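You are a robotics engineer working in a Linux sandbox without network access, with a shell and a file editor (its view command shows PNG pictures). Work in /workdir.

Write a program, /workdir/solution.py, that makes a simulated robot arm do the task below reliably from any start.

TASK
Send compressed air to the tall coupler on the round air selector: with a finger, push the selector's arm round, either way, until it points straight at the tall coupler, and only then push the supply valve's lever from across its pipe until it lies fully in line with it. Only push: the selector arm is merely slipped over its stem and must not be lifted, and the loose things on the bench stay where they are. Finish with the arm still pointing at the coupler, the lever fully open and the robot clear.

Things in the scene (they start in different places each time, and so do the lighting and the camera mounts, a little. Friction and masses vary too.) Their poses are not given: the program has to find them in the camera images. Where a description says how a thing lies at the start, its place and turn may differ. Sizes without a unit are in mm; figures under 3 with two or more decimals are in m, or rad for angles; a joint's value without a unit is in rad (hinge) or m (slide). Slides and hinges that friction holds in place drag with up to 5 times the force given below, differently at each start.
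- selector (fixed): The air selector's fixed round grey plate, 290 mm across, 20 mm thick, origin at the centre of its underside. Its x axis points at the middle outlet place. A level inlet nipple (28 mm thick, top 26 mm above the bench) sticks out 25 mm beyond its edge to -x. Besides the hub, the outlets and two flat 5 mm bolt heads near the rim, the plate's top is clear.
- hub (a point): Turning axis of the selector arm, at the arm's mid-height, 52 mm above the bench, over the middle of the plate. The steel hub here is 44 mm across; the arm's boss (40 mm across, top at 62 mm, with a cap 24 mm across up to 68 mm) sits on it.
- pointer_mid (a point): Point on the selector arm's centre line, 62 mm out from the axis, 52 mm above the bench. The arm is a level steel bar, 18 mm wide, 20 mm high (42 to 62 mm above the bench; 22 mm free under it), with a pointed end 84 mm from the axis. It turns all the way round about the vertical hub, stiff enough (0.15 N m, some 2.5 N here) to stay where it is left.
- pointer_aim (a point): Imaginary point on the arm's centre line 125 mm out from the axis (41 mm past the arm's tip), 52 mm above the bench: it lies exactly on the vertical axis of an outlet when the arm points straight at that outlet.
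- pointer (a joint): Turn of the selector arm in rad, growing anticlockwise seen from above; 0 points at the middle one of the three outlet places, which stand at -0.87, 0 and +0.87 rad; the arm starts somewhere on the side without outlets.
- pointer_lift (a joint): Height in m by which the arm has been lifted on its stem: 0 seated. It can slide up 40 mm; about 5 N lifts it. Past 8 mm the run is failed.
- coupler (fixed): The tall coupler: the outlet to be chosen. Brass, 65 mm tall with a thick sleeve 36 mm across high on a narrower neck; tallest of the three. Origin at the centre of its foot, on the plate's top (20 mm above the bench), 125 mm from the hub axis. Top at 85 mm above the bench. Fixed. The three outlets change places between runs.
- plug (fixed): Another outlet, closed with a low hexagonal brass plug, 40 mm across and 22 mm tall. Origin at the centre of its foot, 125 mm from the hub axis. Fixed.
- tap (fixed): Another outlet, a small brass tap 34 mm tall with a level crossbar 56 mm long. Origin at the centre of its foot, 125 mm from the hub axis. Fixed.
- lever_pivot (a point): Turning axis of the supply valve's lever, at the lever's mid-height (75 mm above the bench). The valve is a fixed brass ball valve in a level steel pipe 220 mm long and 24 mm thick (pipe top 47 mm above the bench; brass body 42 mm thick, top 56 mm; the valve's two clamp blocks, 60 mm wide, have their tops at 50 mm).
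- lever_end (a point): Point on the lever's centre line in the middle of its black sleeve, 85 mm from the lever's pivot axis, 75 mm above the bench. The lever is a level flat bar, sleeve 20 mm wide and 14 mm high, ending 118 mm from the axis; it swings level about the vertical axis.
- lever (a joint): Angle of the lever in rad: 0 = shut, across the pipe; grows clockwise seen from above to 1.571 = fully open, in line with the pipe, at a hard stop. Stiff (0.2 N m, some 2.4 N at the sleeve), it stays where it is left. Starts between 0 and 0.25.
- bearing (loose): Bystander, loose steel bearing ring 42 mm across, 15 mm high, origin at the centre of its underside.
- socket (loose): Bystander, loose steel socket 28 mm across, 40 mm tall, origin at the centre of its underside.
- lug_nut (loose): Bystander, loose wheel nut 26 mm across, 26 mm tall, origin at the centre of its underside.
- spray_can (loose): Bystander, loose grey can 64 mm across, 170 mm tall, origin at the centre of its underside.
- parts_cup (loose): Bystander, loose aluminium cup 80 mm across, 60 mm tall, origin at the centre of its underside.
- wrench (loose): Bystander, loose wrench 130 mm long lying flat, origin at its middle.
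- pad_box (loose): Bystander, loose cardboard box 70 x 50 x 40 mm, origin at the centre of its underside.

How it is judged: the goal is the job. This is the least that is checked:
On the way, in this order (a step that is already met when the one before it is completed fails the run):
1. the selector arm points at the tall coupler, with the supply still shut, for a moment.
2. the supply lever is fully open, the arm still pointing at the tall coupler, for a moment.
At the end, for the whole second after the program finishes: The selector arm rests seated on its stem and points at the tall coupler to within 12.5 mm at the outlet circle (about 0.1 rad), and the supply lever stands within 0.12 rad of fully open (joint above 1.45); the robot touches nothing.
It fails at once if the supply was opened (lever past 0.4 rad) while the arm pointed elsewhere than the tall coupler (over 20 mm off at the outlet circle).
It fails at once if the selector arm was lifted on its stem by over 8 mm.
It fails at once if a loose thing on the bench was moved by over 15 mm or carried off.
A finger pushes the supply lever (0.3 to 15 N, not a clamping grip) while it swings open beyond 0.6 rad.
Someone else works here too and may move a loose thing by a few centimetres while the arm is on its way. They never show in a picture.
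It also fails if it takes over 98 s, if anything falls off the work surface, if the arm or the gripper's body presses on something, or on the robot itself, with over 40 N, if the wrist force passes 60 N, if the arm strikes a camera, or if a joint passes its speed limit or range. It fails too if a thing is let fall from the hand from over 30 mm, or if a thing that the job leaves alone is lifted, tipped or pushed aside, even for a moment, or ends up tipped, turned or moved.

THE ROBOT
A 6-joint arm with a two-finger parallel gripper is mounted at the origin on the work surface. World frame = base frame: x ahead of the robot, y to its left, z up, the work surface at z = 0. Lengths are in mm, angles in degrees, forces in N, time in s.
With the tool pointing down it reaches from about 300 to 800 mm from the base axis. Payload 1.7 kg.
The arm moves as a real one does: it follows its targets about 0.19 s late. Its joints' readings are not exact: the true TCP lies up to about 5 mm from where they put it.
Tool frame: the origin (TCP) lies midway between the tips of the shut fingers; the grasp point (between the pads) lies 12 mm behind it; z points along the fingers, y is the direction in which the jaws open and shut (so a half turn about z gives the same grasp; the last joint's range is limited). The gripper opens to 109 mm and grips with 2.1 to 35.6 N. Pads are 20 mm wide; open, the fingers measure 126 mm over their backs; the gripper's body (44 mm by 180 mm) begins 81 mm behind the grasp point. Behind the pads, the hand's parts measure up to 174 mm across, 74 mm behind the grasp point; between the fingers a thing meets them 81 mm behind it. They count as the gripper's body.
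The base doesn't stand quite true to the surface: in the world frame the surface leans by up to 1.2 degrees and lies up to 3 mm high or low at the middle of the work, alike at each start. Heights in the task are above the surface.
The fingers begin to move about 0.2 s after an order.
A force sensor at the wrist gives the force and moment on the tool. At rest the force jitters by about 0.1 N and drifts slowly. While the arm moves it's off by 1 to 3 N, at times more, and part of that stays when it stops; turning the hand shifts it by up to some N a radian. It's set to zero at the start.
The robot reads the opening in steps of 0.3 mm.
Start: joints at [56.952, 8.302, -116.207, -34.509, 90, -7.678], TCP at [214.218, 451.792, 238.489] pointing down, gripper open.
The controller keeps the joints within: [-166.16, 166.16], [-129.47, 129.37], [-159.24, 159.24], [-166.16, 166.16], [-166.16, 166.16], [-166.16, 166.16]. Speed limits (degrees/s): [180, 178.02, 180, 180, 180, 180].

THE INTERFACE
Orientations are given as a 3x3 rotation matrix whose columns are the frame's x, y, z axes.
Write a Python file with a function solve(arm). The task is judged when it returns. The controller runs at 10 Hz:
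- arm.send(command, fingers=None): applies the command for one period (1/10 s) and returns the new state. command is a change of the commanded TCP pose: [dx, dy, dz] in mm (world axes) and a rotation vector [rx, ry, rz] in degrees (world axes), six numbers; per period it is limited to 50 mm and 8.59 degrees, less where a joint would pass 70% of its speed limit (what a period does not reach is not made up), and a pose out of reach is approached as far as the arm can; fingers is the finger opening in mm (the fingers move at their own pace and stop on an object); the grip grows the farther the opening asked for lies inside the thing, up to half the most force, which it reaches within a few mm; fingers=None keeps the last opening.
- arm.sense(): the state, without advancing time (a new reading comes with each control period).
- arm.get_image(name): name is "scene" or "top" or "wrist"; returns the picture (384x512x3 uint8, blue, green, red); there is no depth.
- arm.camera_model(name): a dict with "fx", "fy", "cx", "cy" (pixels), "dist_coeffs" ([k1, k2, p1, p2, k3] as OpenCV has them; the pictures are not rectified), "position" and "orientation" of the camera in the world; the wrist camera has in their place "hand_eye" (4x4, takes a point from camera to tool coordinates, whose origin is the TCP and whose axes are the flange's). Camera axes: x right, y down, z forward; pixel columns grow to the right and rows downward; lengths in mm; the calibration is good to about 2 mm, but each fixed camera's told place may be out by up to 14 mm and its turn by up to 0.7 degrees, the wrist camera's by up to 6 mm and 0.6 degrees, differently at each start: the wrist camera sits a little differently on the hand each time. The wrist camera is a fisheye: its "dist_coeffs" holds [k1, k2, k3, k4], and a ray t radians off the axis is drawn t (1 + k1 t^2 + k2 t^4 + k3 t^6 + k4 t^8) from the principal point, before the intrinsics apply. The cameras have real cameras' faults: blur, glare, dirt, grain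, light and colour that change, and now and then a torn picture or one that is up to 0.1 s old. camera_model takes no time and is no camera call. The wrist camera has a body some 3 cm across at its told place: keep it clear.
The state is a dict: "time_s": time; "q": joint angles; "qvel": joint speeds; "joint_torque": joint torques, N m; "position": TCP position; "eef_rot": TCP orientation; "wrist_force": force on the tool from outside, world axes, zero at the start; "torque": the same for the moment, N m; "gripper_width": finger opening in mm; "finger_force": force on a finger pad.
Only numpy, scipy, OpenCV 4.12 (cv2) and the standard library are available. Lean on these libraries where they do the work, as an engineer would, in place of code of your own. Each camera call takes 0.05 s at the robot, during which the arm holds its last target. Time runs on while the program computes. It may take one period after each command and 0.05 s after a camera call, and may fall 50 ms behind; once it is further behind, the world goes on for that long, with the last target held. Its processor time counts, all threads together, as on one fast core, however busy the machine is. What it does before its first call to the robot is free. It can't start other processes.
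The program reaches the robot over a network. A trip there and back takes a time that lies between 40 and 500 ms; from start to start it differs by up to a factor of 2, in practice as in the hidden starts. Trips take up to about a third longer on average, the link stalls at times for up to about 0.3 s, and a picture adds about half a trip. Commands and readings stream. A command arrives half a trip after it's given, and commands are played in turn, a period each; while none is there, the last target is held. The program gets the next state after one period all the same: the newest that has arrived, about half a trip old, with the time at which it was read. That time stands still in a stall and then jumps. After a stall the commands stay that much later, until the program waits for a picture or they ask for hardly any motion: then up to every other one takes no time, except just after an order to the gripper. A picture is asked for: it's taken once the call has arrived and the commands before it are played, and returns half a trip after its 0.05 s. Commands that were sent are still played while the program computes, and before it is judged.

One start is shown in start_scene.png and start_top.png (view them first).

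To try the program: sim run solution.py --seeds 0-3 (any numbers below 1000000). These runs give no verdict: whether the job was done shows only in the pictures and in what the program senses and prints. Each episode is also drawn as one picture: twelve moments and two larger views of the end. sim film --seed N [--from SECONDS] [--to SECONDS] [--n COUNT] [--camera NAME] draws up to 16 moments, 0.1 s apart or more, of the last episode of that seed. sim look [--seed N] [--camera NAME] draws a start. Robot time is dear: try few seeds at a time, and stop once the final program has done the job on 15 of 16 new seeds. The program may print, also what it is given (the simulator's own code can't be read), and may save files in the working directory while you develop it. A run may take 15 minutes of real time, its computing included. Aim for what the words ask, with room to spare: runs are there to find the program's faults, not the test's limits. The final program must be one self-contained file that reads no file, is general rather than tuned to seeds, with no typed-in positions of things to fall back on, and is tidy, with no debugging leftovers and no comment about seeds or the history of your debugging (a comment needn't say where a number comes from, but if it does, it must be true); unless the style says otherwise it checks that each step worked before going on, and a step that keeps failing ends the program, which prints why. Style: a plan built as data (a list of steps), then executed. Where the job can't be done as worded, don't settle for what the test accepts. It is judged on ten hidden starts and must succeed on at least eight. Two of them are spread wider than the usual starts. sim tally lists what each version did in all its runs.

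View /workdir/start_scene.png

View /workdir/start_top.png

```bash
cd /workdir; ls -la; sim --help; sim run --help; sim look --help; sim film --help; nproc; python3 -V
```

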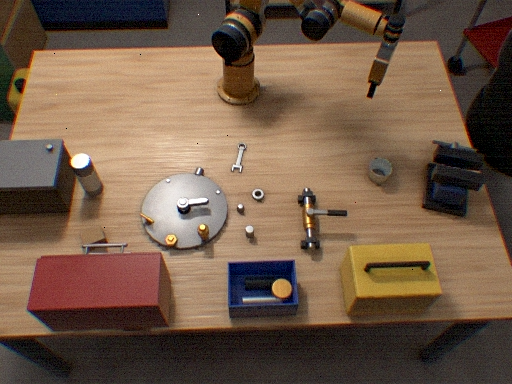

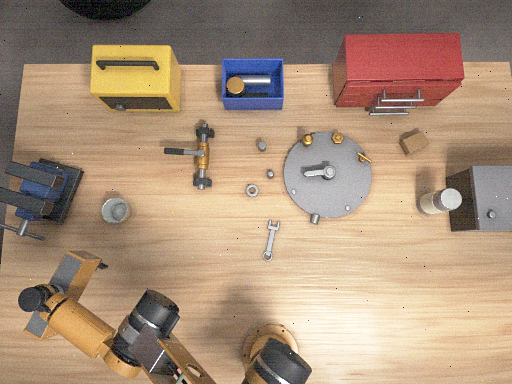

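```text
total 760
drwxr-xr-x  3 agent agent   4096 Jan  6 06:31 .
drwxr-xr-x 23 root  root    4096 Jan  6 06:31 ..
drwxr-xr-x  2 agent agent   4096 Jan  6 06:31 pics
-rw-r--r--  1 agent agent 379056 Jan  1  1970 start_scene.png
-rw-r--r--  1 agent agent 383915 Jan  1  1970 start_top.png
usage: sim [-h] {run,look,film,tally} ...

positional arguments:
  {run,look,film,tally}

options:
  -h, --help            show this help message and exit
usage: sim run [-h] [--seeds SEEDS] [--film] program

positional arguments:
  program

options:
  -h, --help     show this help message and exit
  --seeds SEEDS
  --film
usage: sim look [-h] [--seed SEED] [--camera CAMERA]

options:
  -h, --help       show this help message and exit
  --seed SEED
  --camera CAMERA
usage: sim film [-h] [--seed SEED] [--from START] [--to STOP] [--n N]
                [--camera CAMERA]

options:
  -h, --help       show this help message and exit
  --seed SEED
  --from START
  --to STOP
  --n N
  --camera CAMERA
4
Python 3.13.15
```

```bash
cd /workdir; for s in 1 2 3; do sim look --seed $s; done; sim look --seed 1 --camera wrist; ls -la pics; sim tally; python3 -c "import cv2,scipy,numpy;print(cv2.__version__,scipy.__version__,numpy.__version__)"; python3 -c "import matplotlib"
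```

```text
picture: /workdir/pics/look_1.png
picture: /workdir/pics/look_2.png
picture: /workdir/pics/look_3.png
picture: /workdir/pics/look_4.png
total 916
drwxr-xr-x 2 agent agent   4096 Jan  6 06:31 .
drwxr-xr-x 3 agent agent   4096 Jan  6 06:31 ..
-rw-r--r-- 1 agent agent 230469 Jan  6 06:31 look_1.png
-rw-r--r-- 1 agent agent 210266 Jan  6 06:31 look_2.png
-rw-r--r-- 1 agent agent 210554 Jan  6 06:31 look_3.png
-rw-r--r-- 1 agent agent 266260 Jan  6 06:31 look_4.png
no runs yet
4.12.0 1.16.1 2.3.5
Traceback (most recent call last):
  File "<string>", line 1, in <module>
    import matplotlib
ModuleNotFoundError: No module named 'matplotlib'
```

View /workdir/pics/look_1.png

View /workdir/pics/look_2.png

View /workdir/pics/look_3.png

View /workdir/pics/look_4.png

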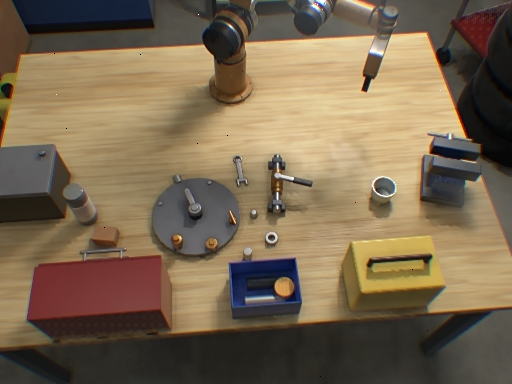

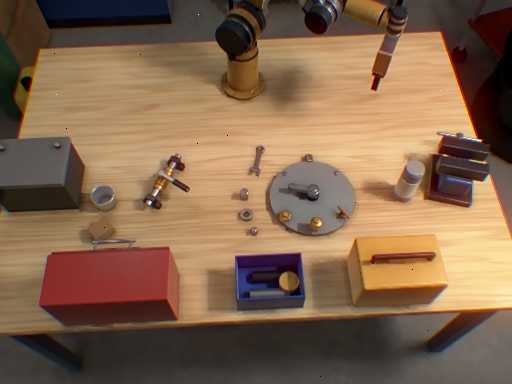

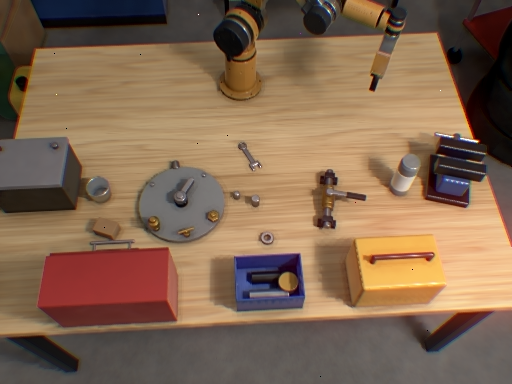

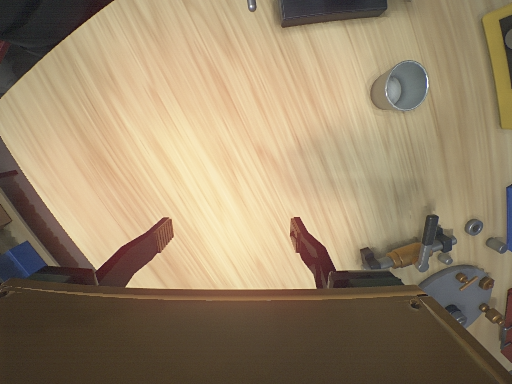

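```bash
cd /workdir; mkdir -p dev data; cat > dev/probe0.py <<'E'
import numpy as np, cv2, pickle, time
def solve(arm):
    s=arm.sense(); print(s)
    for n in ("scene","top","wrist"): print(n,arm.camera_model(n))
    d={n:(arm.get_image(n),arm.camera_model(n)) for n in ("scene","top","wrist")}
    print(arm.sense()['time_s'])
    for i in range(15):
        s=arm.send([0]*6,0); print(s['time_s'],s['gripper_width'])
    d['w2']=arm.get_image('wrist')
    pickle.dump(d,open('/workdir/data/p0.pkl','wb'))
E
sim run dev/probe0.py --seeds 1
```

```text
seed 1: ran (3.73 s)
  peaks (forces smoothed over 0.04 s; joint_speed as a share of its limit): {'wrist_N': 0.02, 'joint_speed': 0.0}
  printed:
    {'time_s': 0.0, 'q': array([  56.95191655,    8.34353059, -116.25927991,  -34.4882785 ,
             90.00030857,   -7.67749042]), 'qvel': array([-0.01651827,  0.02756418, -0.07431132,  0.06355508,  0.09982456,
            0.09402976]), 'joint_torque': array([  0.11140232, -17.73520332,  12.84618116,  -3.17769018,
             0.02690192,   0.02721004]), 'position': array([213.96769636, 451.40747543, 237.65497712]), 'eef_rot': array([[ 4.28470362e-01,  9.03555173e-01, -1.09463199e-03],
           [ 9.03553666e-01, -4.28471674e-01, -1.67261714e-03],
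           [-1.98032067e-03, -2.72391872e-04, -9.99998002e-01]]), 'wrist_force': array([0., 0., 0.]), 'torque': array([0.00706744, 0.00471135, 0.00266309]), 'finger_force': 0.0, 'gripper_width': 108.67599999999999}
    scene {'fx': 484.64, 'fy': 484.64, 'cx': 251.66, 'cy': 201.02, 'dist_coeffs': array([0.0078, 0.    , 0.    , 0.    , 0.    ]), 'position': array([1339.08534053,  -59.01793241, 1416.47078973]), 'orientation': array([[ 0.07959819,  0.8665195 , -0.49275561],
           [ 0.9964545 , -0.05565393,  0.0630957 ],
           [ 0.02724987, -0.49603085, -0.86787721]])}
    top {'fx': 379.44000000000005, 'fy': 379.44000000000005, 'cx': 260.86, 'cy': 169.57999999999998, 'dist_coeffs': array([ 0.16, -0.22,  0.  ,  0.  ,  0.  ]), 'position': array([ 279.18414601,    9.17879737, 1257.99911543]), 'orientation': array([[-0.03779512, -0.97193116,  0.23220971],
           [-0.99876468,  0.04424291,  0.0226202 ],
           [-0.03225891, -0.23106792, -0.97240268]])}
    wrist {'fx': 189.64000000000001, 'fy': 190.08, 'cx': 255.5, 'cy': 191.5, 'dist_coeffs': array([0.3497, 0.0012, 0.    , 0.    ]), 'hand_eye': array([[-1.99349247e-04, -9.62096563e-01, -2.72708936e-01,
             7.71843804e+01],
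           [ 9.99999968e-01, -2.34621914e-04,  9.67320562e-05,
             1.76230606e+01],
           [-1.57049071e-04, -2.72708908e-01,  9.62096579e-01,
            -1.61966426e+02],
           [ 0.00000000e+00,  0.00000000e+00,  0.00000000e+00,
             1.00000000e+00]])}
    0.625
    0.725 108.67599999999999
    0.825 108.67599999999999
    0.925 108.67599999999999
    1.025 102.48899999999999
    1.125 87.963
    1.225 72.36099999999999
    1.325 56.759
    1.4167 42.233
    1.525 25.285999999999998
    1.625 9.684
    1.725 1.3449999999999998
    1.825 0.5379999999999999
    1.925 0.5379999999999999
    2.0167 0.5379999999999999
    2.125 0.5379999999999999
seed 1 drawn, picture: /workdir/pics/film_1_1.png
1 run
```

```bash
cd /workdir; cat > dev/v0.py <<'E'
import numpy as np, cv2, pickle
d=pickle.load(open('data/p0.pkl','rb'))
def ortho(img,m,z):
    xs=np.arange(950,150,-1.);ys=np.arange(700,-700,-1.)
    X,Y=np.meshgrid(xs,ys,indexing='ij');P=np.stack([X,Y,X*0+z],-1)
    c=(P-m['position'])@m['orientation'];x=c[...,0]/c[...,2];y=c[...,1]/c[...,2];r=x*x+y*y;k=m['dist_coeffs'];f=1+k[0]*r+k[1]*r*r
    o=cv2.remap(img,(x*f*m['fx']+m['cx']).astype('f4'),(y*f*m['fy']+m['cy']).astype('f4'),cv2.INTER_CUBIC)
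    for x in range(200,951,100): cv2.putText(o,str(x),(0,950-x),0,.5,(0,0,255))
    for y in range(-600,700,100): cv2.putText(o,'|'+str(y),(700-y,790),0,.5,(0,0,255))
    return o
cv2.imwrite('pics/o.png',np.vstack([ortho(*d['top'],20),ortho(*d['scene'],20)]))
cv2.imwrite('pics/w.png',cv2.resize(d['w2'],None,fx=2,fy=2))
E
python3 dev/v0.py
```

View /workdir/pics/o.png

View /workdir/pics/w.png

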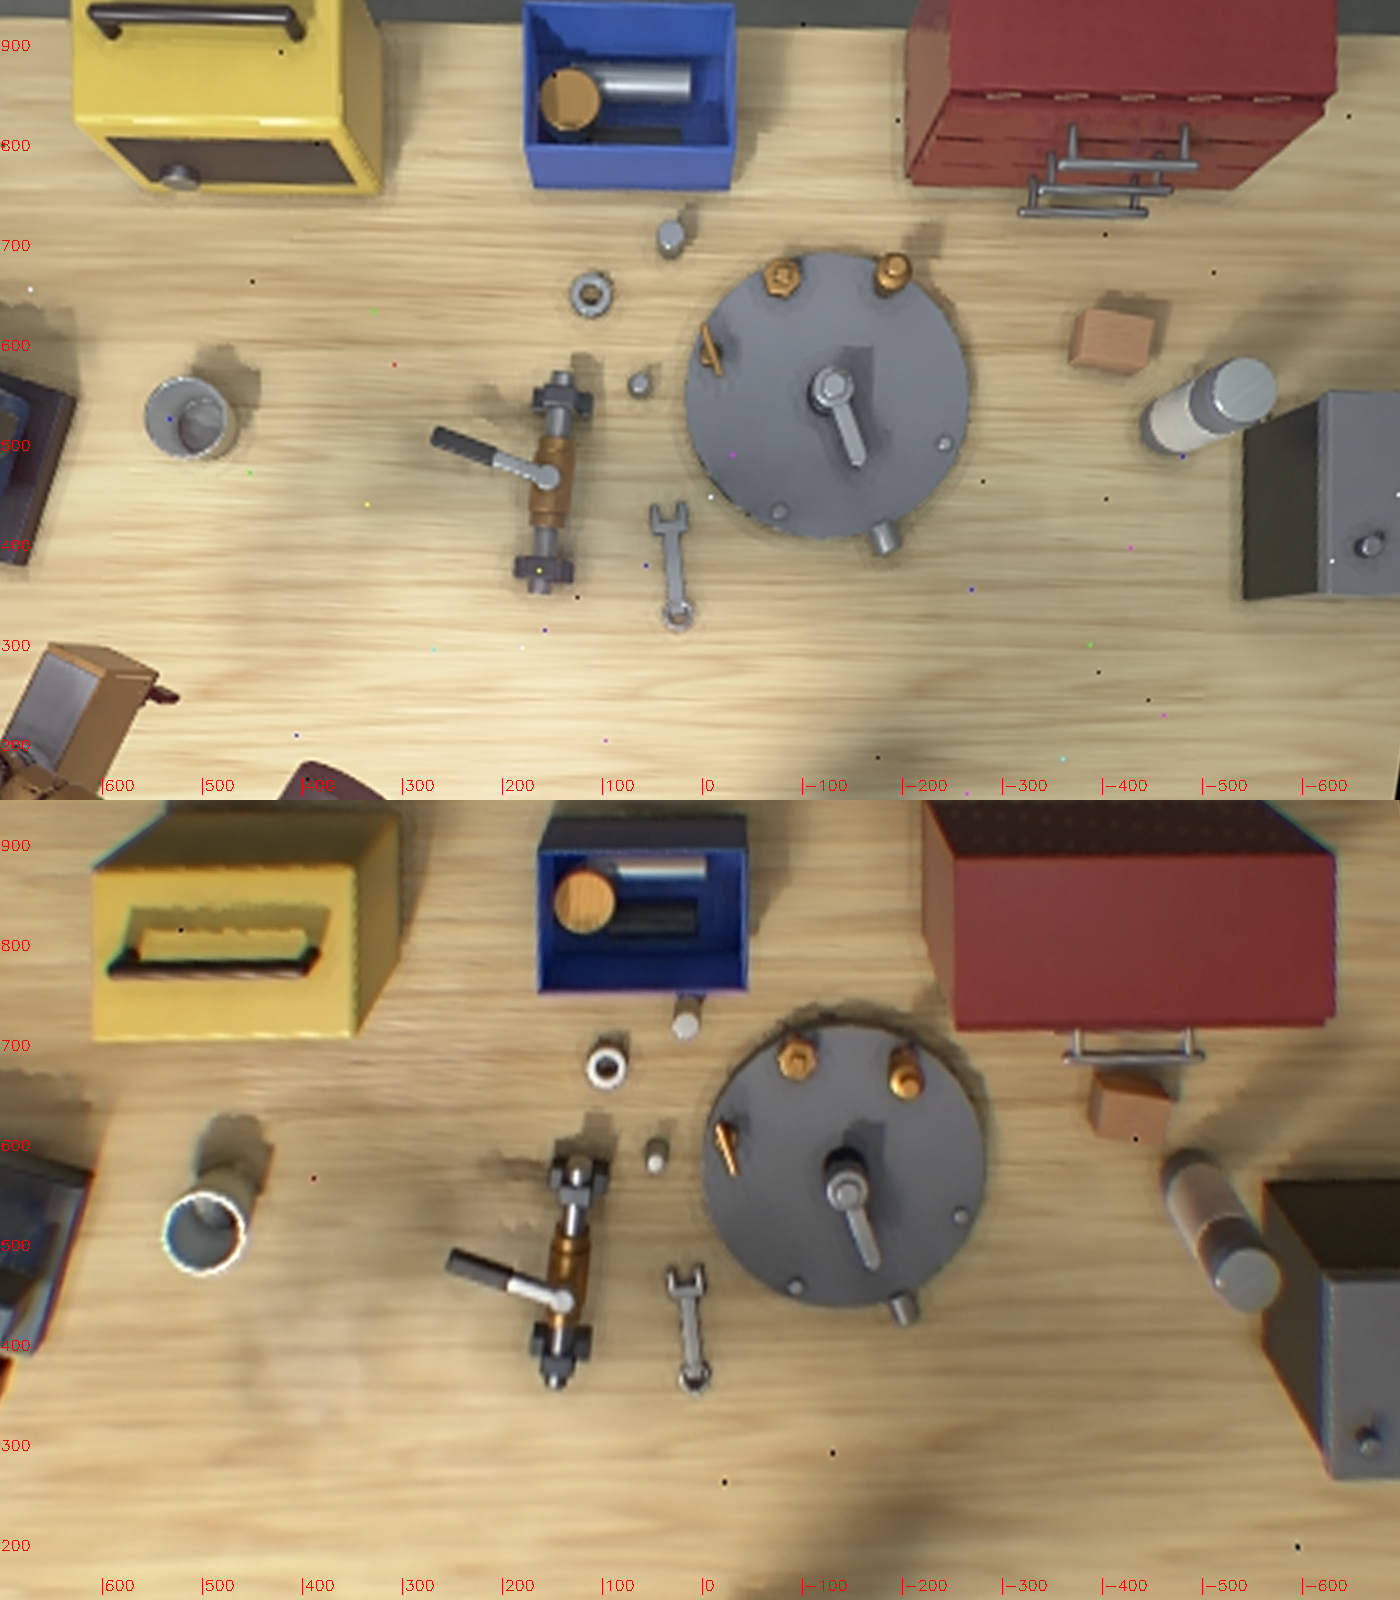

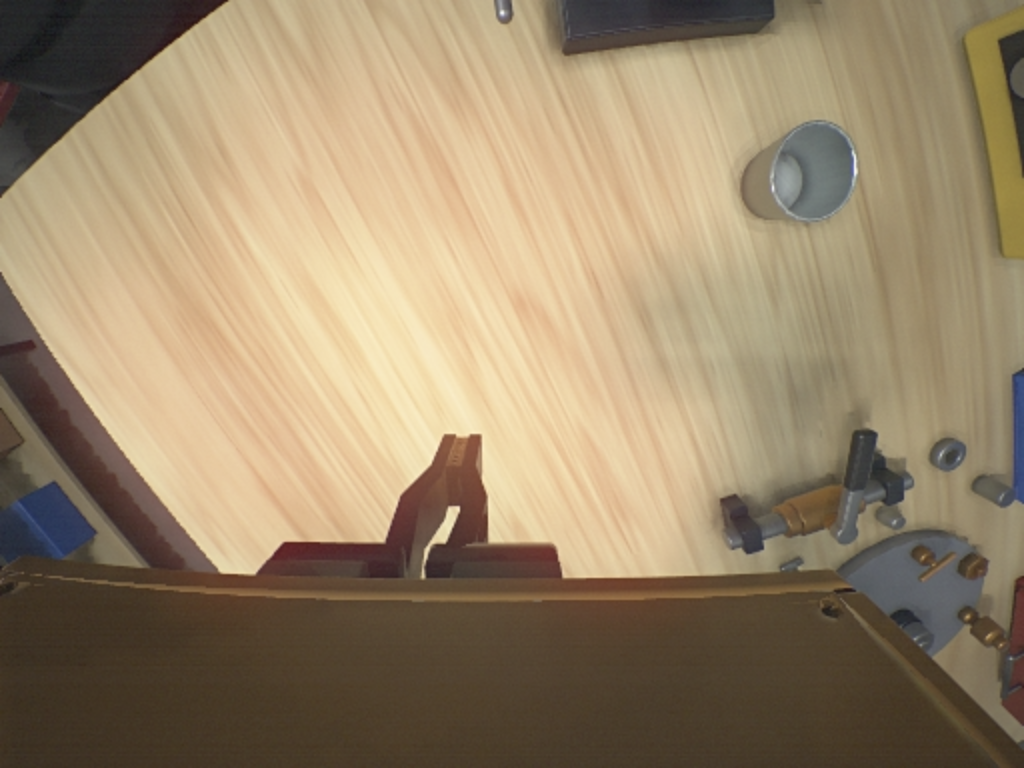

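```bash
cd /workdir; mkdir -p data/look; time (for s in $(seq 0 35); do for c in top scene; do f=$(sim look --seed $s --camera $c | awk '{print $2}'); mv $f data/look/${c}_$s.png; done; done); python3 - <<'E'
import cv2,numpy as np
for k in range(2):
    ims=[cv2.imread(f'data/look/top_{s}.png')[30:300] for s in range(k*18,k*18+18)]
    cv2.imwrite(f'pics/m{k}.png',np.vstack([np.hstack(ims[i*3:i*3+3]) for i in range(6)]))
E
sim tally
```

View /workdir/pics/m0.png

View /workdir/pics/m1.png

```text
version 1, dev/probe0.py: 1 runs, on seeds 1; peak wrist force 0 N, highest fall 0 mm, largest shift of a thing to be left alone 0 mm
The program as it stands hasn't run.

real	1m35.522s
user	0m2.219s
sys	0m0.515s
```

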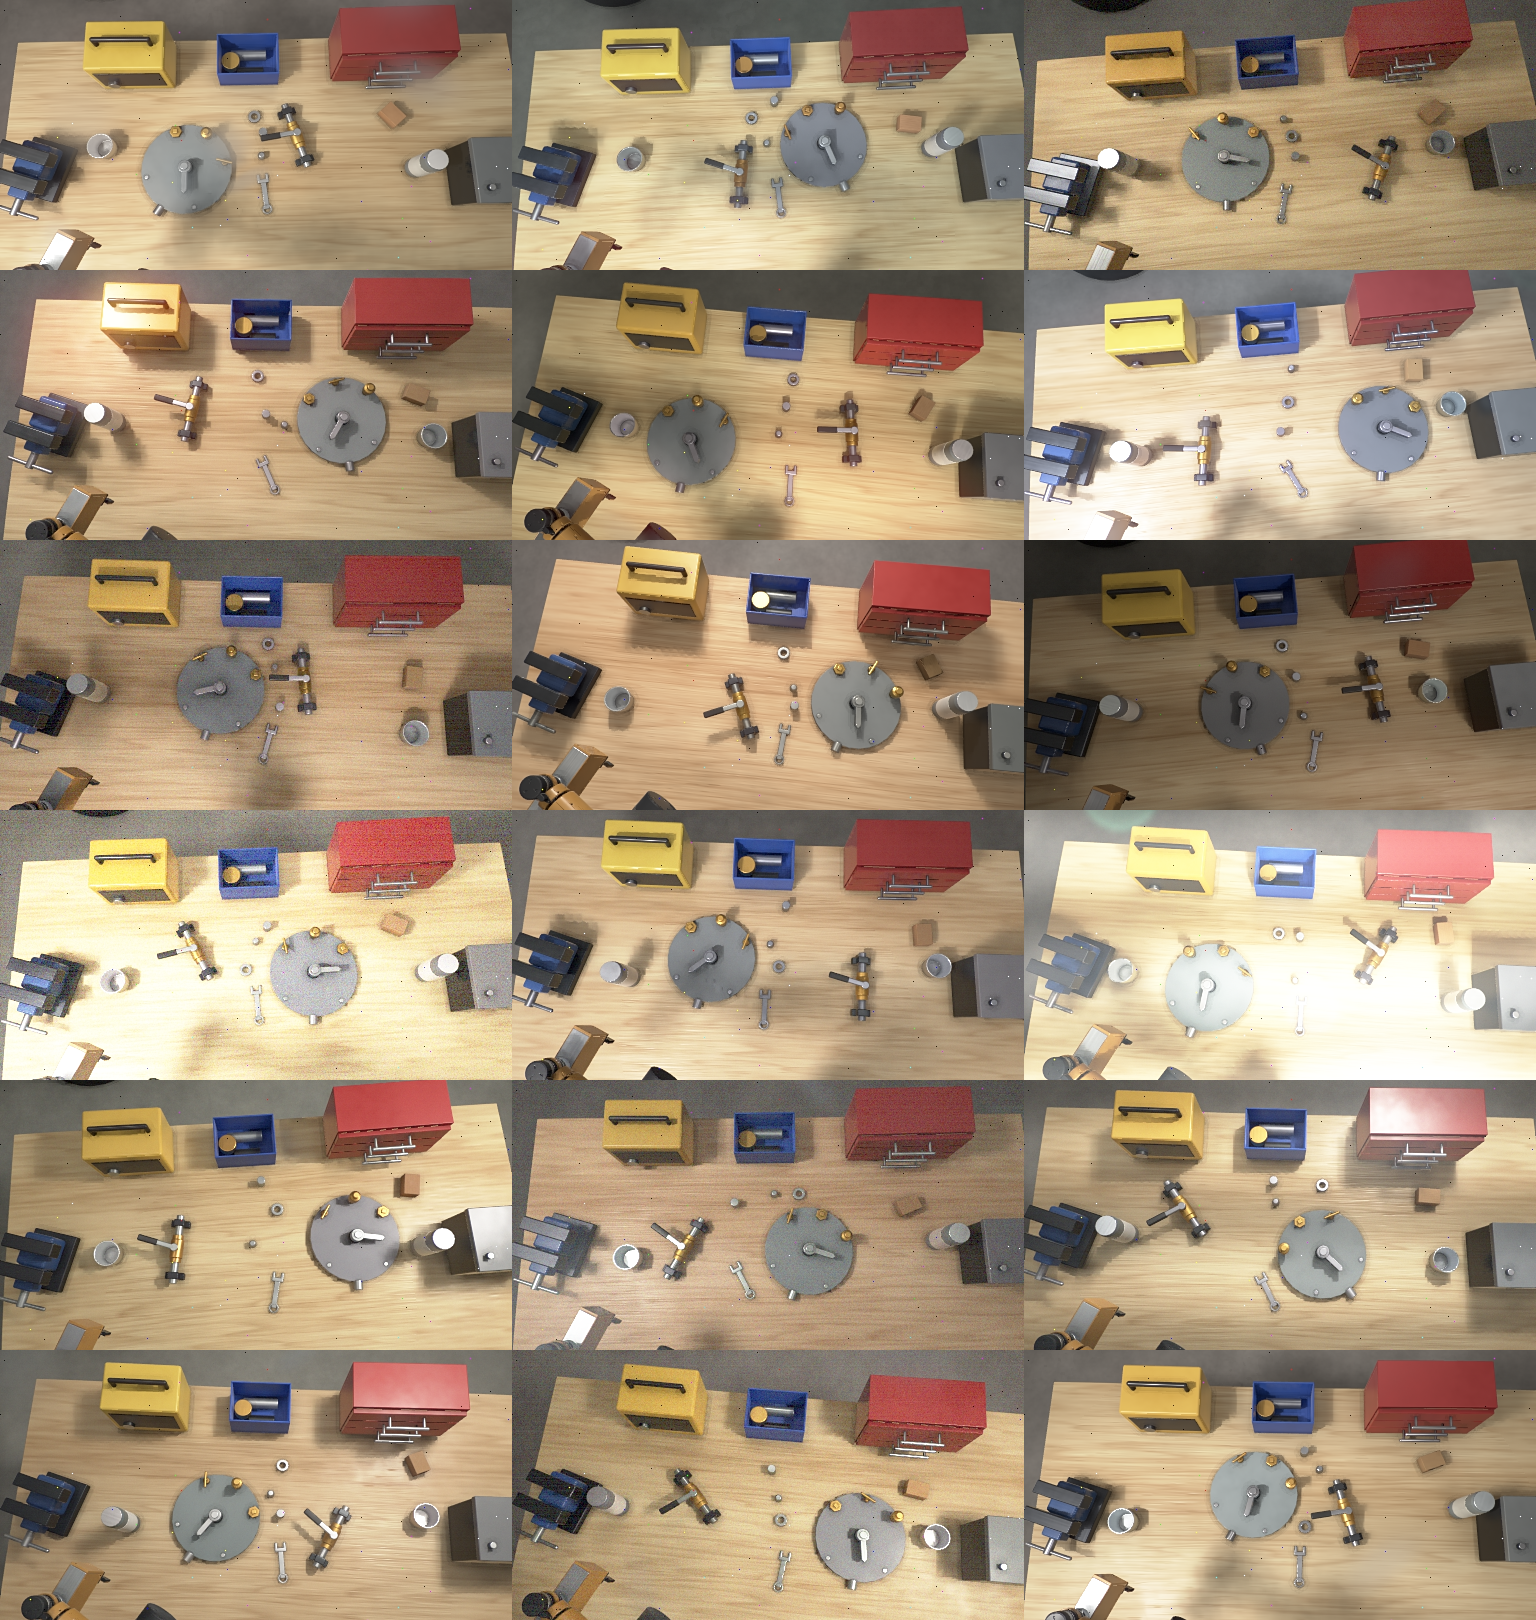

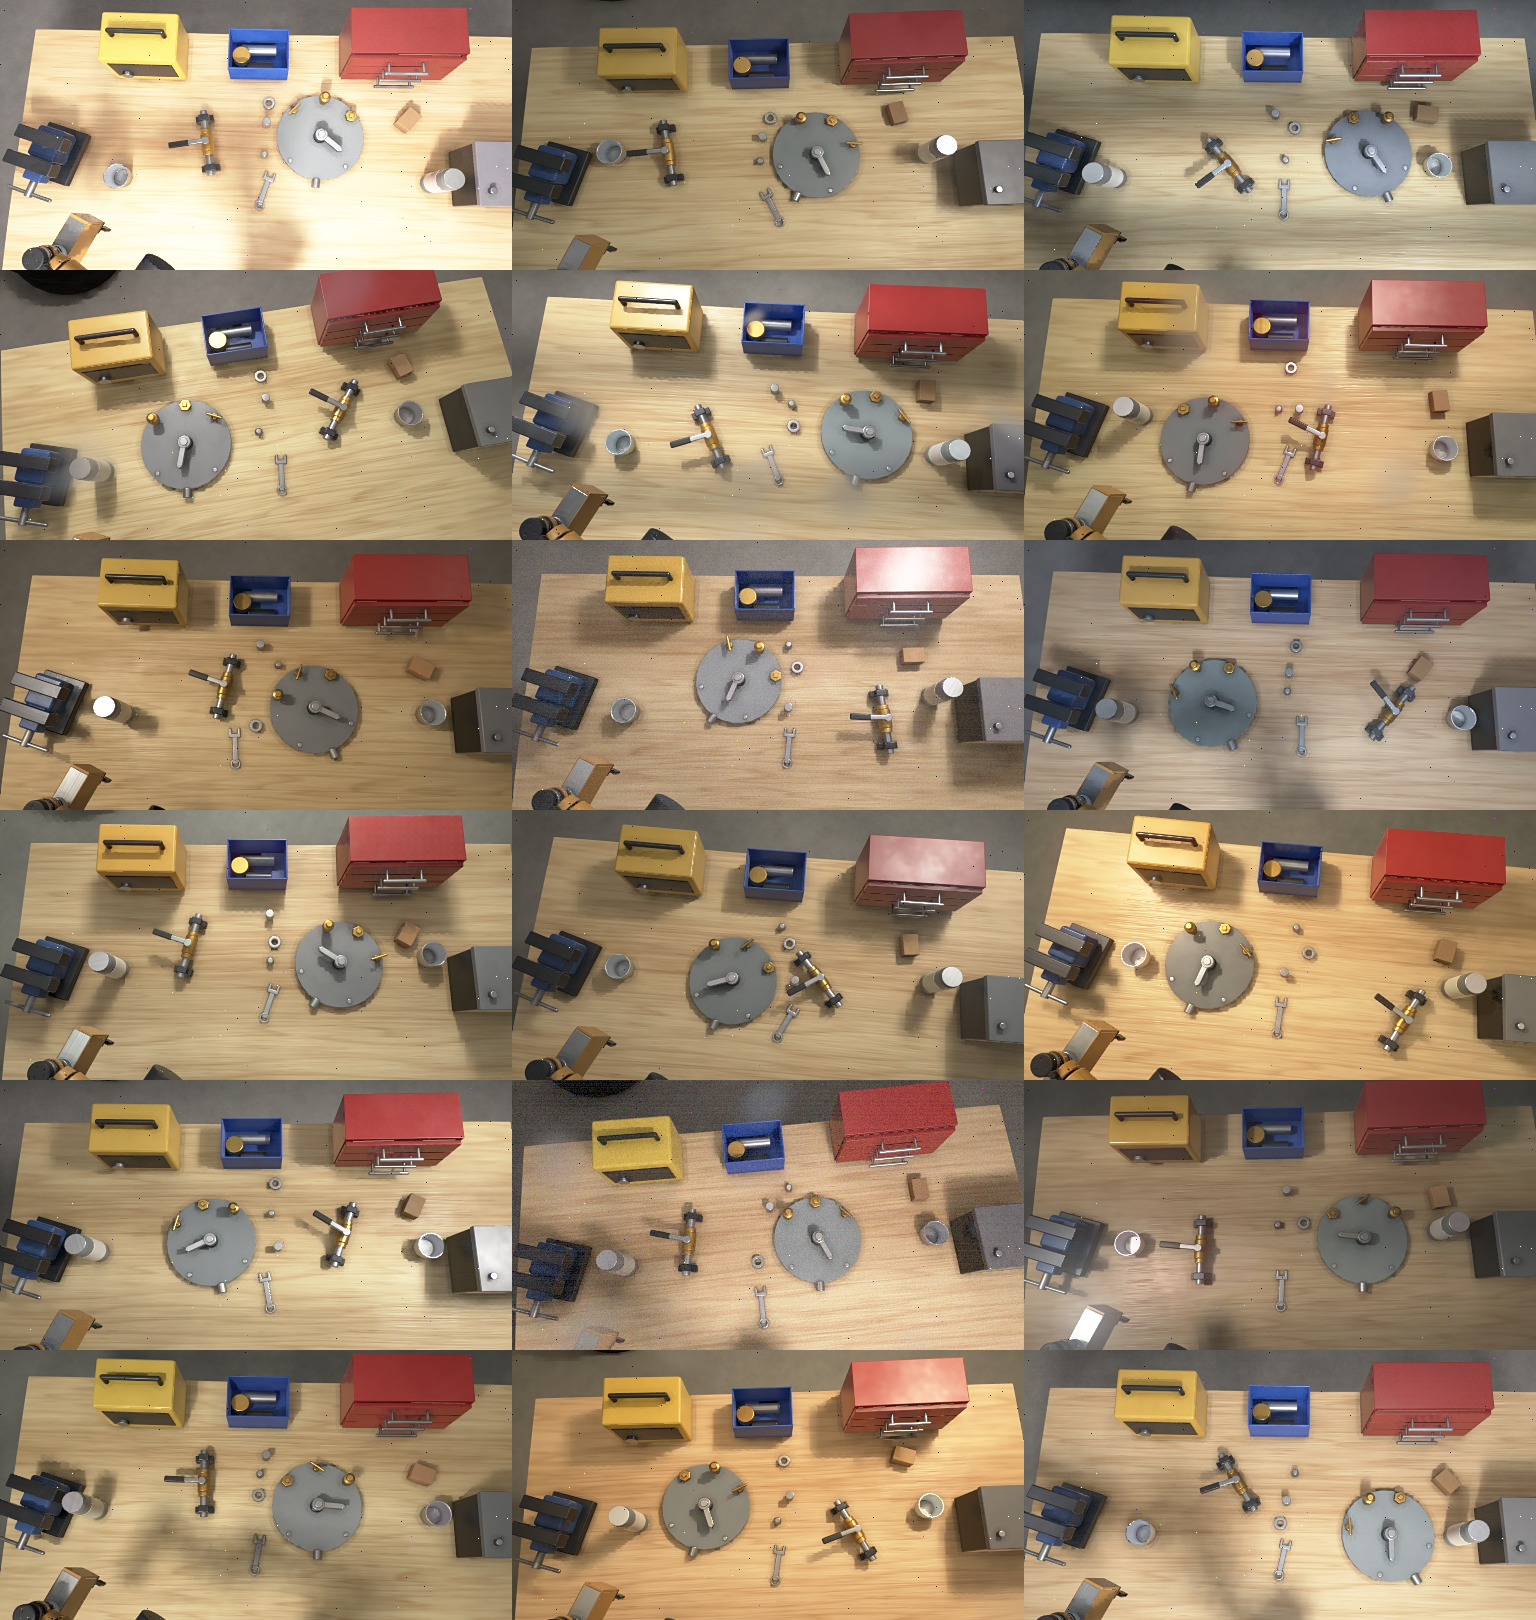

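```bash
cd /workdir; cat > dev/v1.py <<'E'
import numpy as np, cv2, pickle
d=pickle.load(open('data/p0.pkl','rb'))
img,m=d['wrist'];T=np.linalg.inv(m['hand_eye'])
def pr(P):
    c=np.array(P,float)@T[:3,:3].T+T[:3,3]
    K=np.array([[m['fx'],0,m['cx']],[0,m['fy'],m['cy']],[0,0,1]])
    return cv2.fisheye.projectPoints(c[None],np.zeros(3),np.zeros(3),K,m['dist_coeffs'])[0][0]
out=[]
for im,w in((img,54.3),(d['w2'],0.25)):
    S=7;x0,y0=130,200
    b=cv2.resize(((im[y0:300,x0:340]/255.)**.6*255).astype('u1'),None,fx=S,fy=S,interpolation=cv2.INTER_CUBIC)
    for s in(-1,1):
        p=pr([[10,s*w,-24],[10,s*w,0],[-10,s*w,0],[-10,s*w,-24],[10,s*w,-24]]);q=pr([[10,s*w,0],[10,s*(w+8.5),0],[10,s*(w+8.5),-24]])
        for a in(p,q):cv2.polylines(b,[(((a-[x0,y0])+.5)*S).astype('i4')],False,(0,255,0),1)
    out.append(b)
cv2.imwrite('pics/w.png',np.vstack(out))
E
python3 dev/v1.py
```

View /workdir/pics/w.png

View /workdir/pics/film_1_1.png

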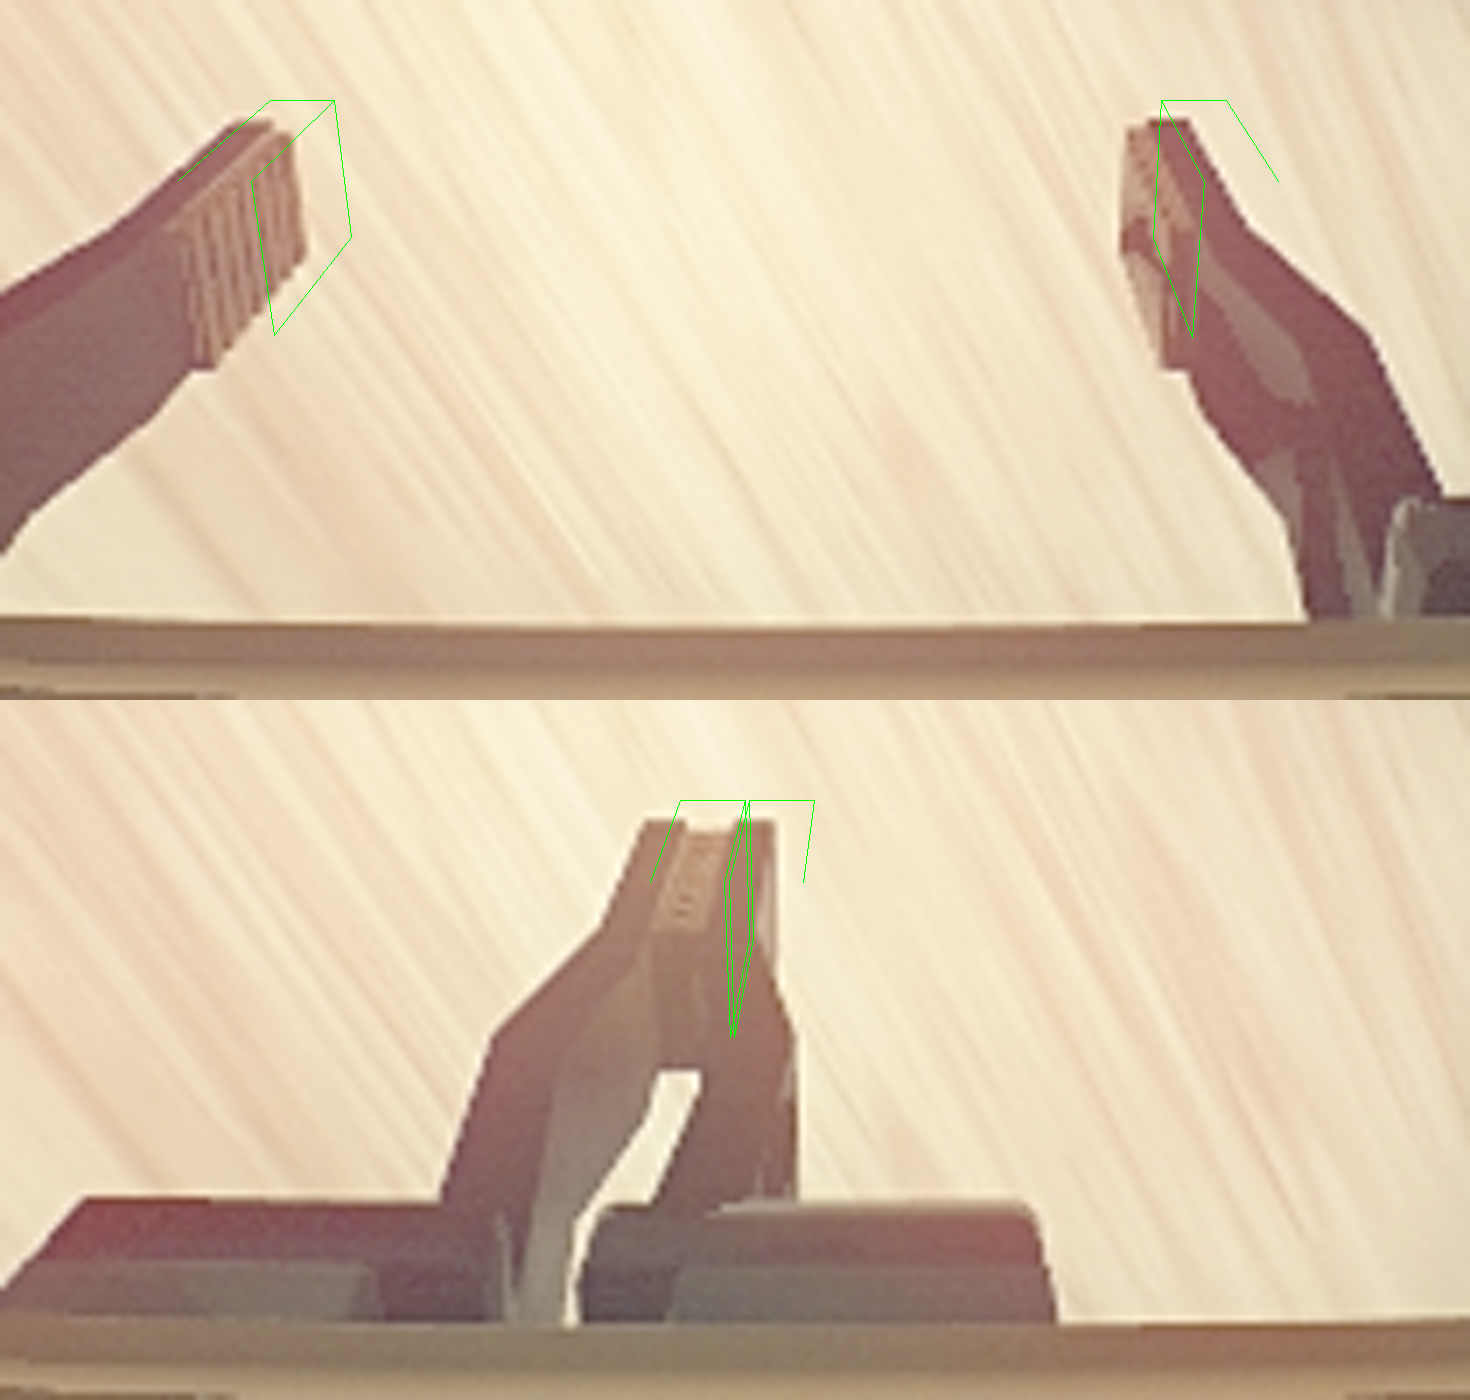

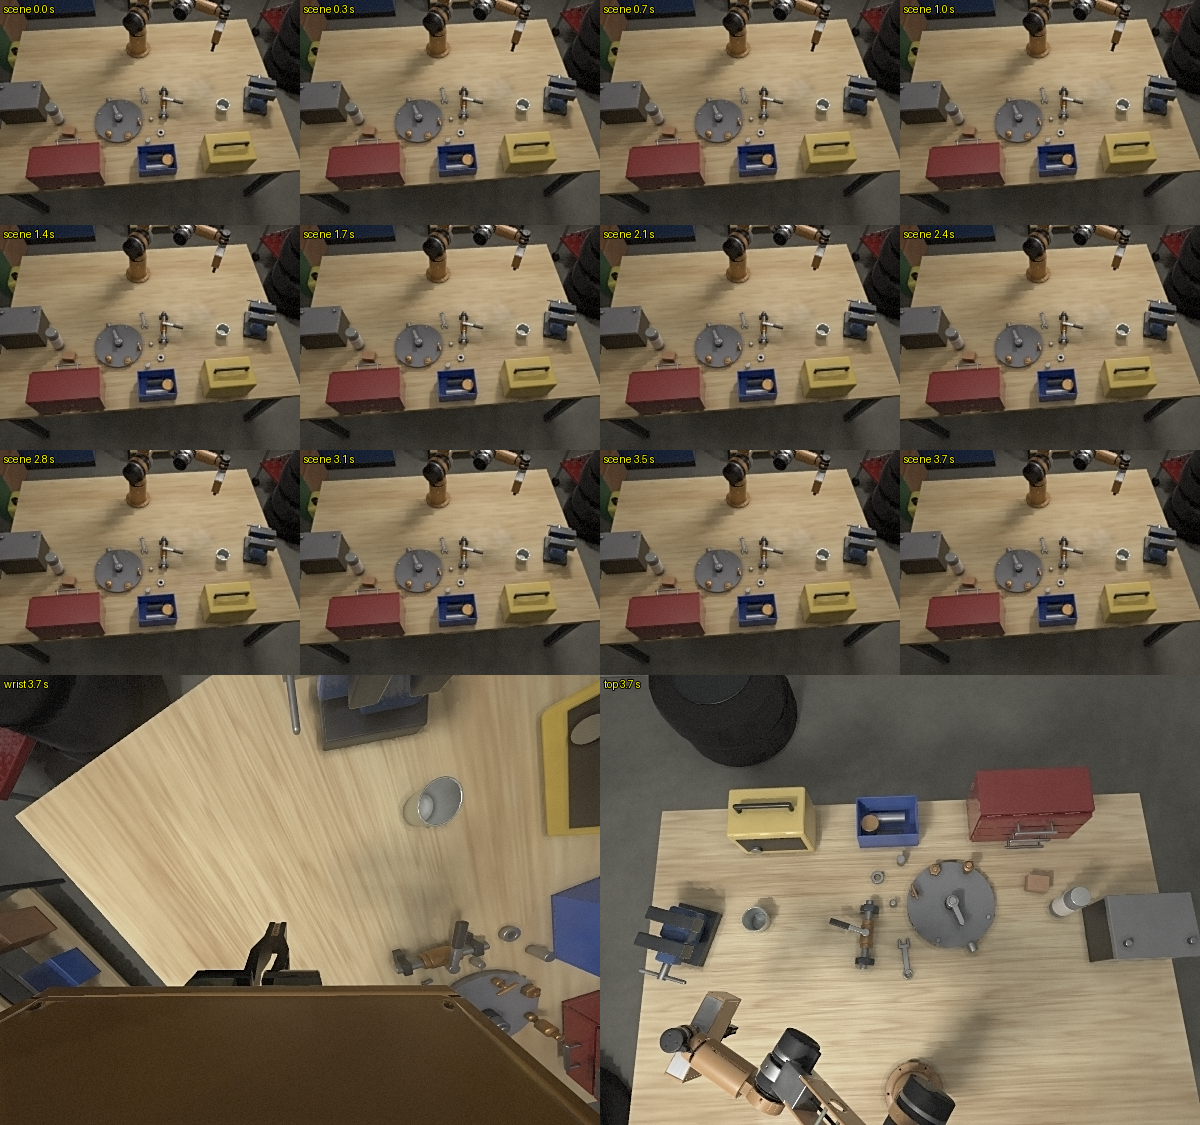

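```bash
cd /workdir; cat > dev/core.py <<'E'
import numpy as np, cv2
from scipy.spatial.transform import Rotation, Slerp

def unit(a):
    return np.array([np.cos(a), np.sin(a), 0.0])
def turn(a):
    return Rotation.from_euler("z", a).as_matrix()

class View:
    def __init__(self, image, model, rotation, position):
        self.image, self.rotation, self.position = image, rotation, position
        self.fisheye = "hand_eye" in model
        self.matrix = np.array([[model["fx"], 0, model["cx"]], [0, model["fy"], model["cy"]], [0, 0, 1.0]])
        self.distortion = np.asarray(model["dist_coeffs"], float)
    def project(self, points):
        local = ((points - self.position) @ self.rotation).reshape(-1, 1, 3)
        if self.fisheye:
            pixels = cv2.fisheye.distortPoints(local[..., :2] / local[..., 2:], self.matrix, self.distortion)
        else:
            pixels = cv2.projectPoints(local, np.zeros(3), np.zeros(3), self.matrix, self.distortion)[0]
        return pixels.reshape(points.shape[:-1] + (2,))
    def sample(self, layer, points):
        return cv2.remap(layer, self.project(points).astype(np.float32), None, cv2.INTER_LINEAR, borderMode=cv2.BORDER_REPLICATE)

CELL=4.0
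def grid(z):
    x,y=np.meshgrid(np.arange(150,850,CELL),np.arange(-700,700,CELL),indexing='ij')
    return np.dstack([x,y,np.full_like(x,z)])
def logimg(im):
    return np.log(cv2.GaussianBlur(im,(0,0),0.6).astype('f4')+12)
def edge_field(plan):
    gx=cv2.Sobel(plan,-1,0,1);gy=cv2.Sobel(plan,-1,1,0)
    f=((gx+1j*gy)**2).sum(2)
    return f/(abs(f)+6*np.median(abs(f)))
def ring_score(view,radius,z):
    f=edge_field(view.sample(logimg(view.image),grid(z)))
    n=int(radius/CELL)+3;a=np.arange(-n,n+1)*CELL;o=a[:,None]+1j*a[None]
    w=np.exp(-.5*((abs(o)-radius)/3)**2);k=w/w.sum()*np.exp(2j*np.angle(o))
    return cv2.filter2D(f.real,-1,k.real)+cv2.filter2D(f.imag,-1,k.imag)
def valve_template(yaw,lever,n=34):
    a=np.arange(-n*4,n*4+1,1.0);x,y=np.meshgrid(a,a,indexing='ij');o=x+1j*y
    p=o*np.exp(-1j*yaw);u,v=abs(p.real),abs(p.imag)
    t=np.zeros(o.shape+(2,),'f4')
    t[(u<110)&(v<12)]=(-.3,-.5)
    t[(abs(u-88)<12)&(v<30)]=(-1,-.5)
    t[(u<45)&(v<20)]=(-.35,.7)
    l=p*np.exp(-1j*(np.pi/2-lever))
    t[(l.real>-12)&(l.real<60)&(abs(l.imag)<10)]=(0,-.5)
    t[(l.real>55)&(l.real<118)&(abs(l.imag)<10)]=(-1.1,-.5)
    return cv2.GaussianBlur(t,(0,0),4)[::4,::4].copy()
def find_valve(view,T):
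    g=grid(55);p=view.sample(logimg(view.image),g)
    f=np.dstack([p.mean(2),p[...,2]-p[...,0]]);f-=cv2.GaussianBlur(f,(0,0),20)
    best=[]
    for yaw,t in T:
        s=cv2.matchTemplate(f,t,cv2.TM_CCOEFF_NORMED);i,j=np.unravel_index(s.argmax(),s.shape)
        best.append((s[i,j],*g[i+34,j+34,:2],yaw))
    best.sort(reverse=True)
    other=[b for b in best if np.hypot(b[1]-best[0][1],b[2]-best[0][2])>60 or abs(np.angle(np.exp(1j*(b[3]-best[0][3]))))>.7]
    return best[0],other[0]
E
cat > dev/t1.py <<'E'
import sys,pickle,time;sys.path.insert(0,'dev')
from core import *
d=pickle.load(open('data/p0.pkl','rb'))
T=[(y,valve_template(y,.12)) for y in np.radians(np.arange(-180,180,10))]
for s in range(36):
  out=''
  for c in('top','scene'):
    m=d[c][1];v=View(cv2.imread(f'data/look/{c}_{s}.png'),m,m['orientation'],m['position'])
    t=time.time();r=ring_score(v,145,20);i,j=np.unravel_index(r.argmax(),r.shape);g=grid(0);r2=r[np.linalg.norm(g-g[i,j],axis=2)>40].max()
    b,o=find_valve(v,T)
    out+=f'| {g[i,j,:2]} {r[i,j]:.2f} {r2:.2f}  valve {b[0]:.2f} {b[1]:.0f} {b[2]:.0f} {np.degrees(b[3]):.0f} ({o[0]:.2f} {np.degrees(o[3]):.0f}) {time.time()-t:.2f}s '
  print(s,out)
E
python3 dev/t1.py
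```

```text
0 | [494. 288.] 0.43 0.22  valve 0.67 582 -80 10 (0.48 -160) 0.25s | [510. 260.] 0.51 0.32  valve 0.46 598 -96 20 (0.38 -160) 0.24s 
1 | [ 558. -128.] 0.59 0.21  valve 0.67 466 144 -10 (0.50 170) 0.25s | [ 590. -144.] 0.70 0.28  valve 0.43 498 124 0 (0.40 170) 0.25s 
2 | [526. 240.] 0.53 0.19  valve 0.71 466 -268 -30 (0.53 160) 0.25s | [542. 244.] 0.67 0.33  valve 0.45 462 -236 -30 (0.37 150) 0.25s 
3 | [ 534. -224.] 0.62 0.25  valve 0.52 582 256 -10 (0.42 170) 0.25s | [ 538. -192.] 0.66 0.39  valve 0.45 558 284 0 (0.42 170) 0.25s 
4 | [490. 312.] 0.52 0.29  valve 0.71 486 -208 0 (0.55 -180) 0.24s | [498. 288.] 0.66 0.29  valve 0.41 546 -228 10 (0.36 -180) 0.24s 
5 | [ 502. -280.] 0.67 0.24  valve 0.62 450 296 0 (0.46 -180) 0.23s | [ 482. -276.] 0.63 0.31  valve 0.42 502 292 -10 (0.39 170) 0.23s 
6 | [550. 176.] 0.40 0.24  valve 0.71 562 -104 0 (0.54 -180) 0.23s | [574. 152.] 0.59 0.29  valve 0.35 598 -124 10 (0.30 -170) 0.24s 
7 | [ 486. -228.] 0.52 0.26  valve 0.72 486 148 20 (0.50 -160) 0.23s | [ 538. -208.] 0.63 0.33  valve 0.47 494 160 20 (0.47 -160) 0.23s 
8 | [502. 172.] 0.51 0.37  valve 0.61 526 -240 10 (0.50 -170) 0.24s | [554. 172.] 0.68 0.33  valve 0.33 542 -236 10 (0.31 -180) 0.23s 
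9 | [ 494. -132.] 0.55 0.22  valve 0.59 582 248 20 (0.47 -150) 0.23s | [ 510. -144.] 0.76 0.27  valve 0.53 610 232 30 (0.44 -160) 0.24s 
10 | [562. 244.] 0.56 0.28  valve 0.73 442 -240 -10 (0.55 170) 0.23s | [514. 224.] 0.56 0.33  valve 0.48 434 -260 0 (0.36 150) 0.23s 
11 | [466. 288.] 0.49 0.27  valve 0.57 542 -260 -40 (0.42 150) 0.22s | [486. 292.] 0.66 0.30  valve 0.39 602 -236 -30 (0.36 130) 0.23s 
12 | [ 506. -264.] 0.53 0.27  valve 0.67 486 312 -10 (0.48 170) 0.23s | [ 502. -244.] 0.69 0.34  valve 0.57 530 316 -10 (0.39 170) 0.22s 
13 | [474. -76.] 0.49 0.19  valve 0.56 482 312 -30 (0.46 150) 0.23s | [506. -76.] 0.65 0.32  valve 0.41 506 312 -20 (0.36 150) 0.23s 
14 | [462. -76.] 0.57 0.31  valve 0.58 622 368 30 (0.41 -150) 0.23s | [450. -88.] 0.54 0.28  valve 0.59 598 340 40 (0.47 -140) 0.23s 
15 | [494. 188.] 0.57 0.31  valve 0.60 410 -180 -40 (0.46 150) 0.23s | [486. 188.] 0.69 0.31  valve 0.60 434 -172 -30 (0.49 150) 0.23s 
16 | [ 414. -228.] 0.50 0.25  valve 0.72 562 292 30 (0.50 -140) 0.23s | [ 482. -228.] 0.75 0.25  valve 0.59 558 300 50 (0.50 -140) 0.23s 
17 | [570. 144.] 0.55 0.24  valve 0.72 486 -156 10 (0.54 -170) 0.23s | [590. 144.] 0.66 0.34  valve 0.45 526 -152 20 (0.41 -160) 0.23s 
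18 | [ 582. -156.] 0.54 0.26  valve 0.80 570 216 10 (0.54 -170) 0.23s | [ 594. -140.] 0.62 0.33  valve 0.45 566 224 20 (0.43 -170) 0.18s 
19 | [ 522. -100.] 0.58 0.28  valve 0.71 546 380 10 (0.54 -170) 0.18s | [ 562. -112.] 0.71 0.31  valve 0.48 582 356 20 (0.44 -170) 0.18s 
20 | [ 522. -228.] 0.58 0.30  valve 0.81 494 224 40 (0.56 -140) 0.18s | [ 542. -248.] 0.60 0.27  valve 0.47 486 180 50 (0.43 -140) 0.19s 
21 | [474. 288.] 0.55 0.29  valve 0.67 554 -224 -30 (0.46 150) 0.18s | [514. 260.] 0.72 0.34  valve 0.55 566 -240 -30 (0.48 150) 0.19s 
22 | [ 486. -260.] 0.61 0.27  valve 0.70 494 244 20 (0.50 -160) 0.18s | [ 530. -232.] 0.70 0.33  valve 0.52 506 248 30 (0.43 -150) 0.20s 
23 | [490. 304.] 0.59 0.29  valve 0.62 478 -76 -20 (0.45 160) 0.21s | [522. 312.] 0.79 0.35  valve 0.51 510 -60 -10 (0.41 160) 0.21s 
24 | [ 474. -128.] 0.62 0.25  valve 0.64 550 152 -20 (0.48 160) 0.19s | [ 494. -116.] 0.70 0.31  valve 0.45 562 168 -10 (0.37 -30) 0.20s 
25 | [582. 152.] 0.51 0.27  valve 0.57 426 -296 0 (0.46 -180) 0.18s | [598. 156.] 0.65 0.29  valve 0.48 434 -288 10 (0.44 -180) 0.18s 
26 | [514. 280.] 0.50 0.19  valve 0.61 454 -300 -50 (0.47 140) 0.19s | [514. 304.] 0.67 0.38  valve 0.49 510 -264 -40 (0.44 140) 0.19s 
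27 | [ 518. -212.] 0.48 0.22  valve 0.63 590 268 -20 (0.48 160) 0.22s | [ 538. -188.] 0.58 0.36  valve 0.52 610 288 -10 (0.39 160) 0.19s 
28 | [482. 172.] 0.58 0.33  valve 0.59 466 -100 30 (0.45 -150) 0.19s | [526. 160.] 0.70 0.32  valve 0.53 546 -116 50 (0.45 -140) 0.19s 
29 | [542. 288.] 0.45 0.25  valve 0.69 330 -320 -40 (0.50 140) 0.19s | [550. 308.] 0.79 0.32  valve 0.45 414 -284 -30 (0.43 150) 0.19s 
30 | [514. 208.] 0.54 0.26  valve 0.52 514 -224 -30 (0.39 160) 0.19s | [558. 192.] 0.65 0.27  valve 0.54 578 -220 -20 (0.42 160) 0.19s 
31 | [ 510. -100.] 0.54 0.24  valve 0.74 510 312 -10 (0.53 -180) 0.19s | [ 554. -108.] 0.65 0.36  valve 0.45 562 300 0 (0.37 -50) 0.22s 
32 | [ 502. -208.] 0.58 0.21  valve 0.53 486 304 0 (0.45 -180) 0.22s | [ 498. -208.] 0.65 0.41  valve 0.41 482 296 0 (0.40 -180) 0.18s 
33 | [ 514. -140.] 0.49 0.27  valve 0.72 602 220 0 (0.53 -180) 0.18s | [ 526. -124.] 0.61 0.40  valve 0.38 618 224 0 (0.36 -180) 0.18s 
34 | [534. 264.] 0.59 0.29  valve 0.63 426 -204 30 (0.52 -150) 0.20s | [534. 252.] 0.61 0.33  valve 0.51 426 -224 30 (0.39 -150) 0.19s 
35 | [ 414. -280.] 0.59 0.24  valve 0.67 606 196 20 (0.53 -150) 0.19s | [ 470. -288.] 0.58 0.29  valve 0.49 634 176 40 (0.39 -150) 0.21s
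```

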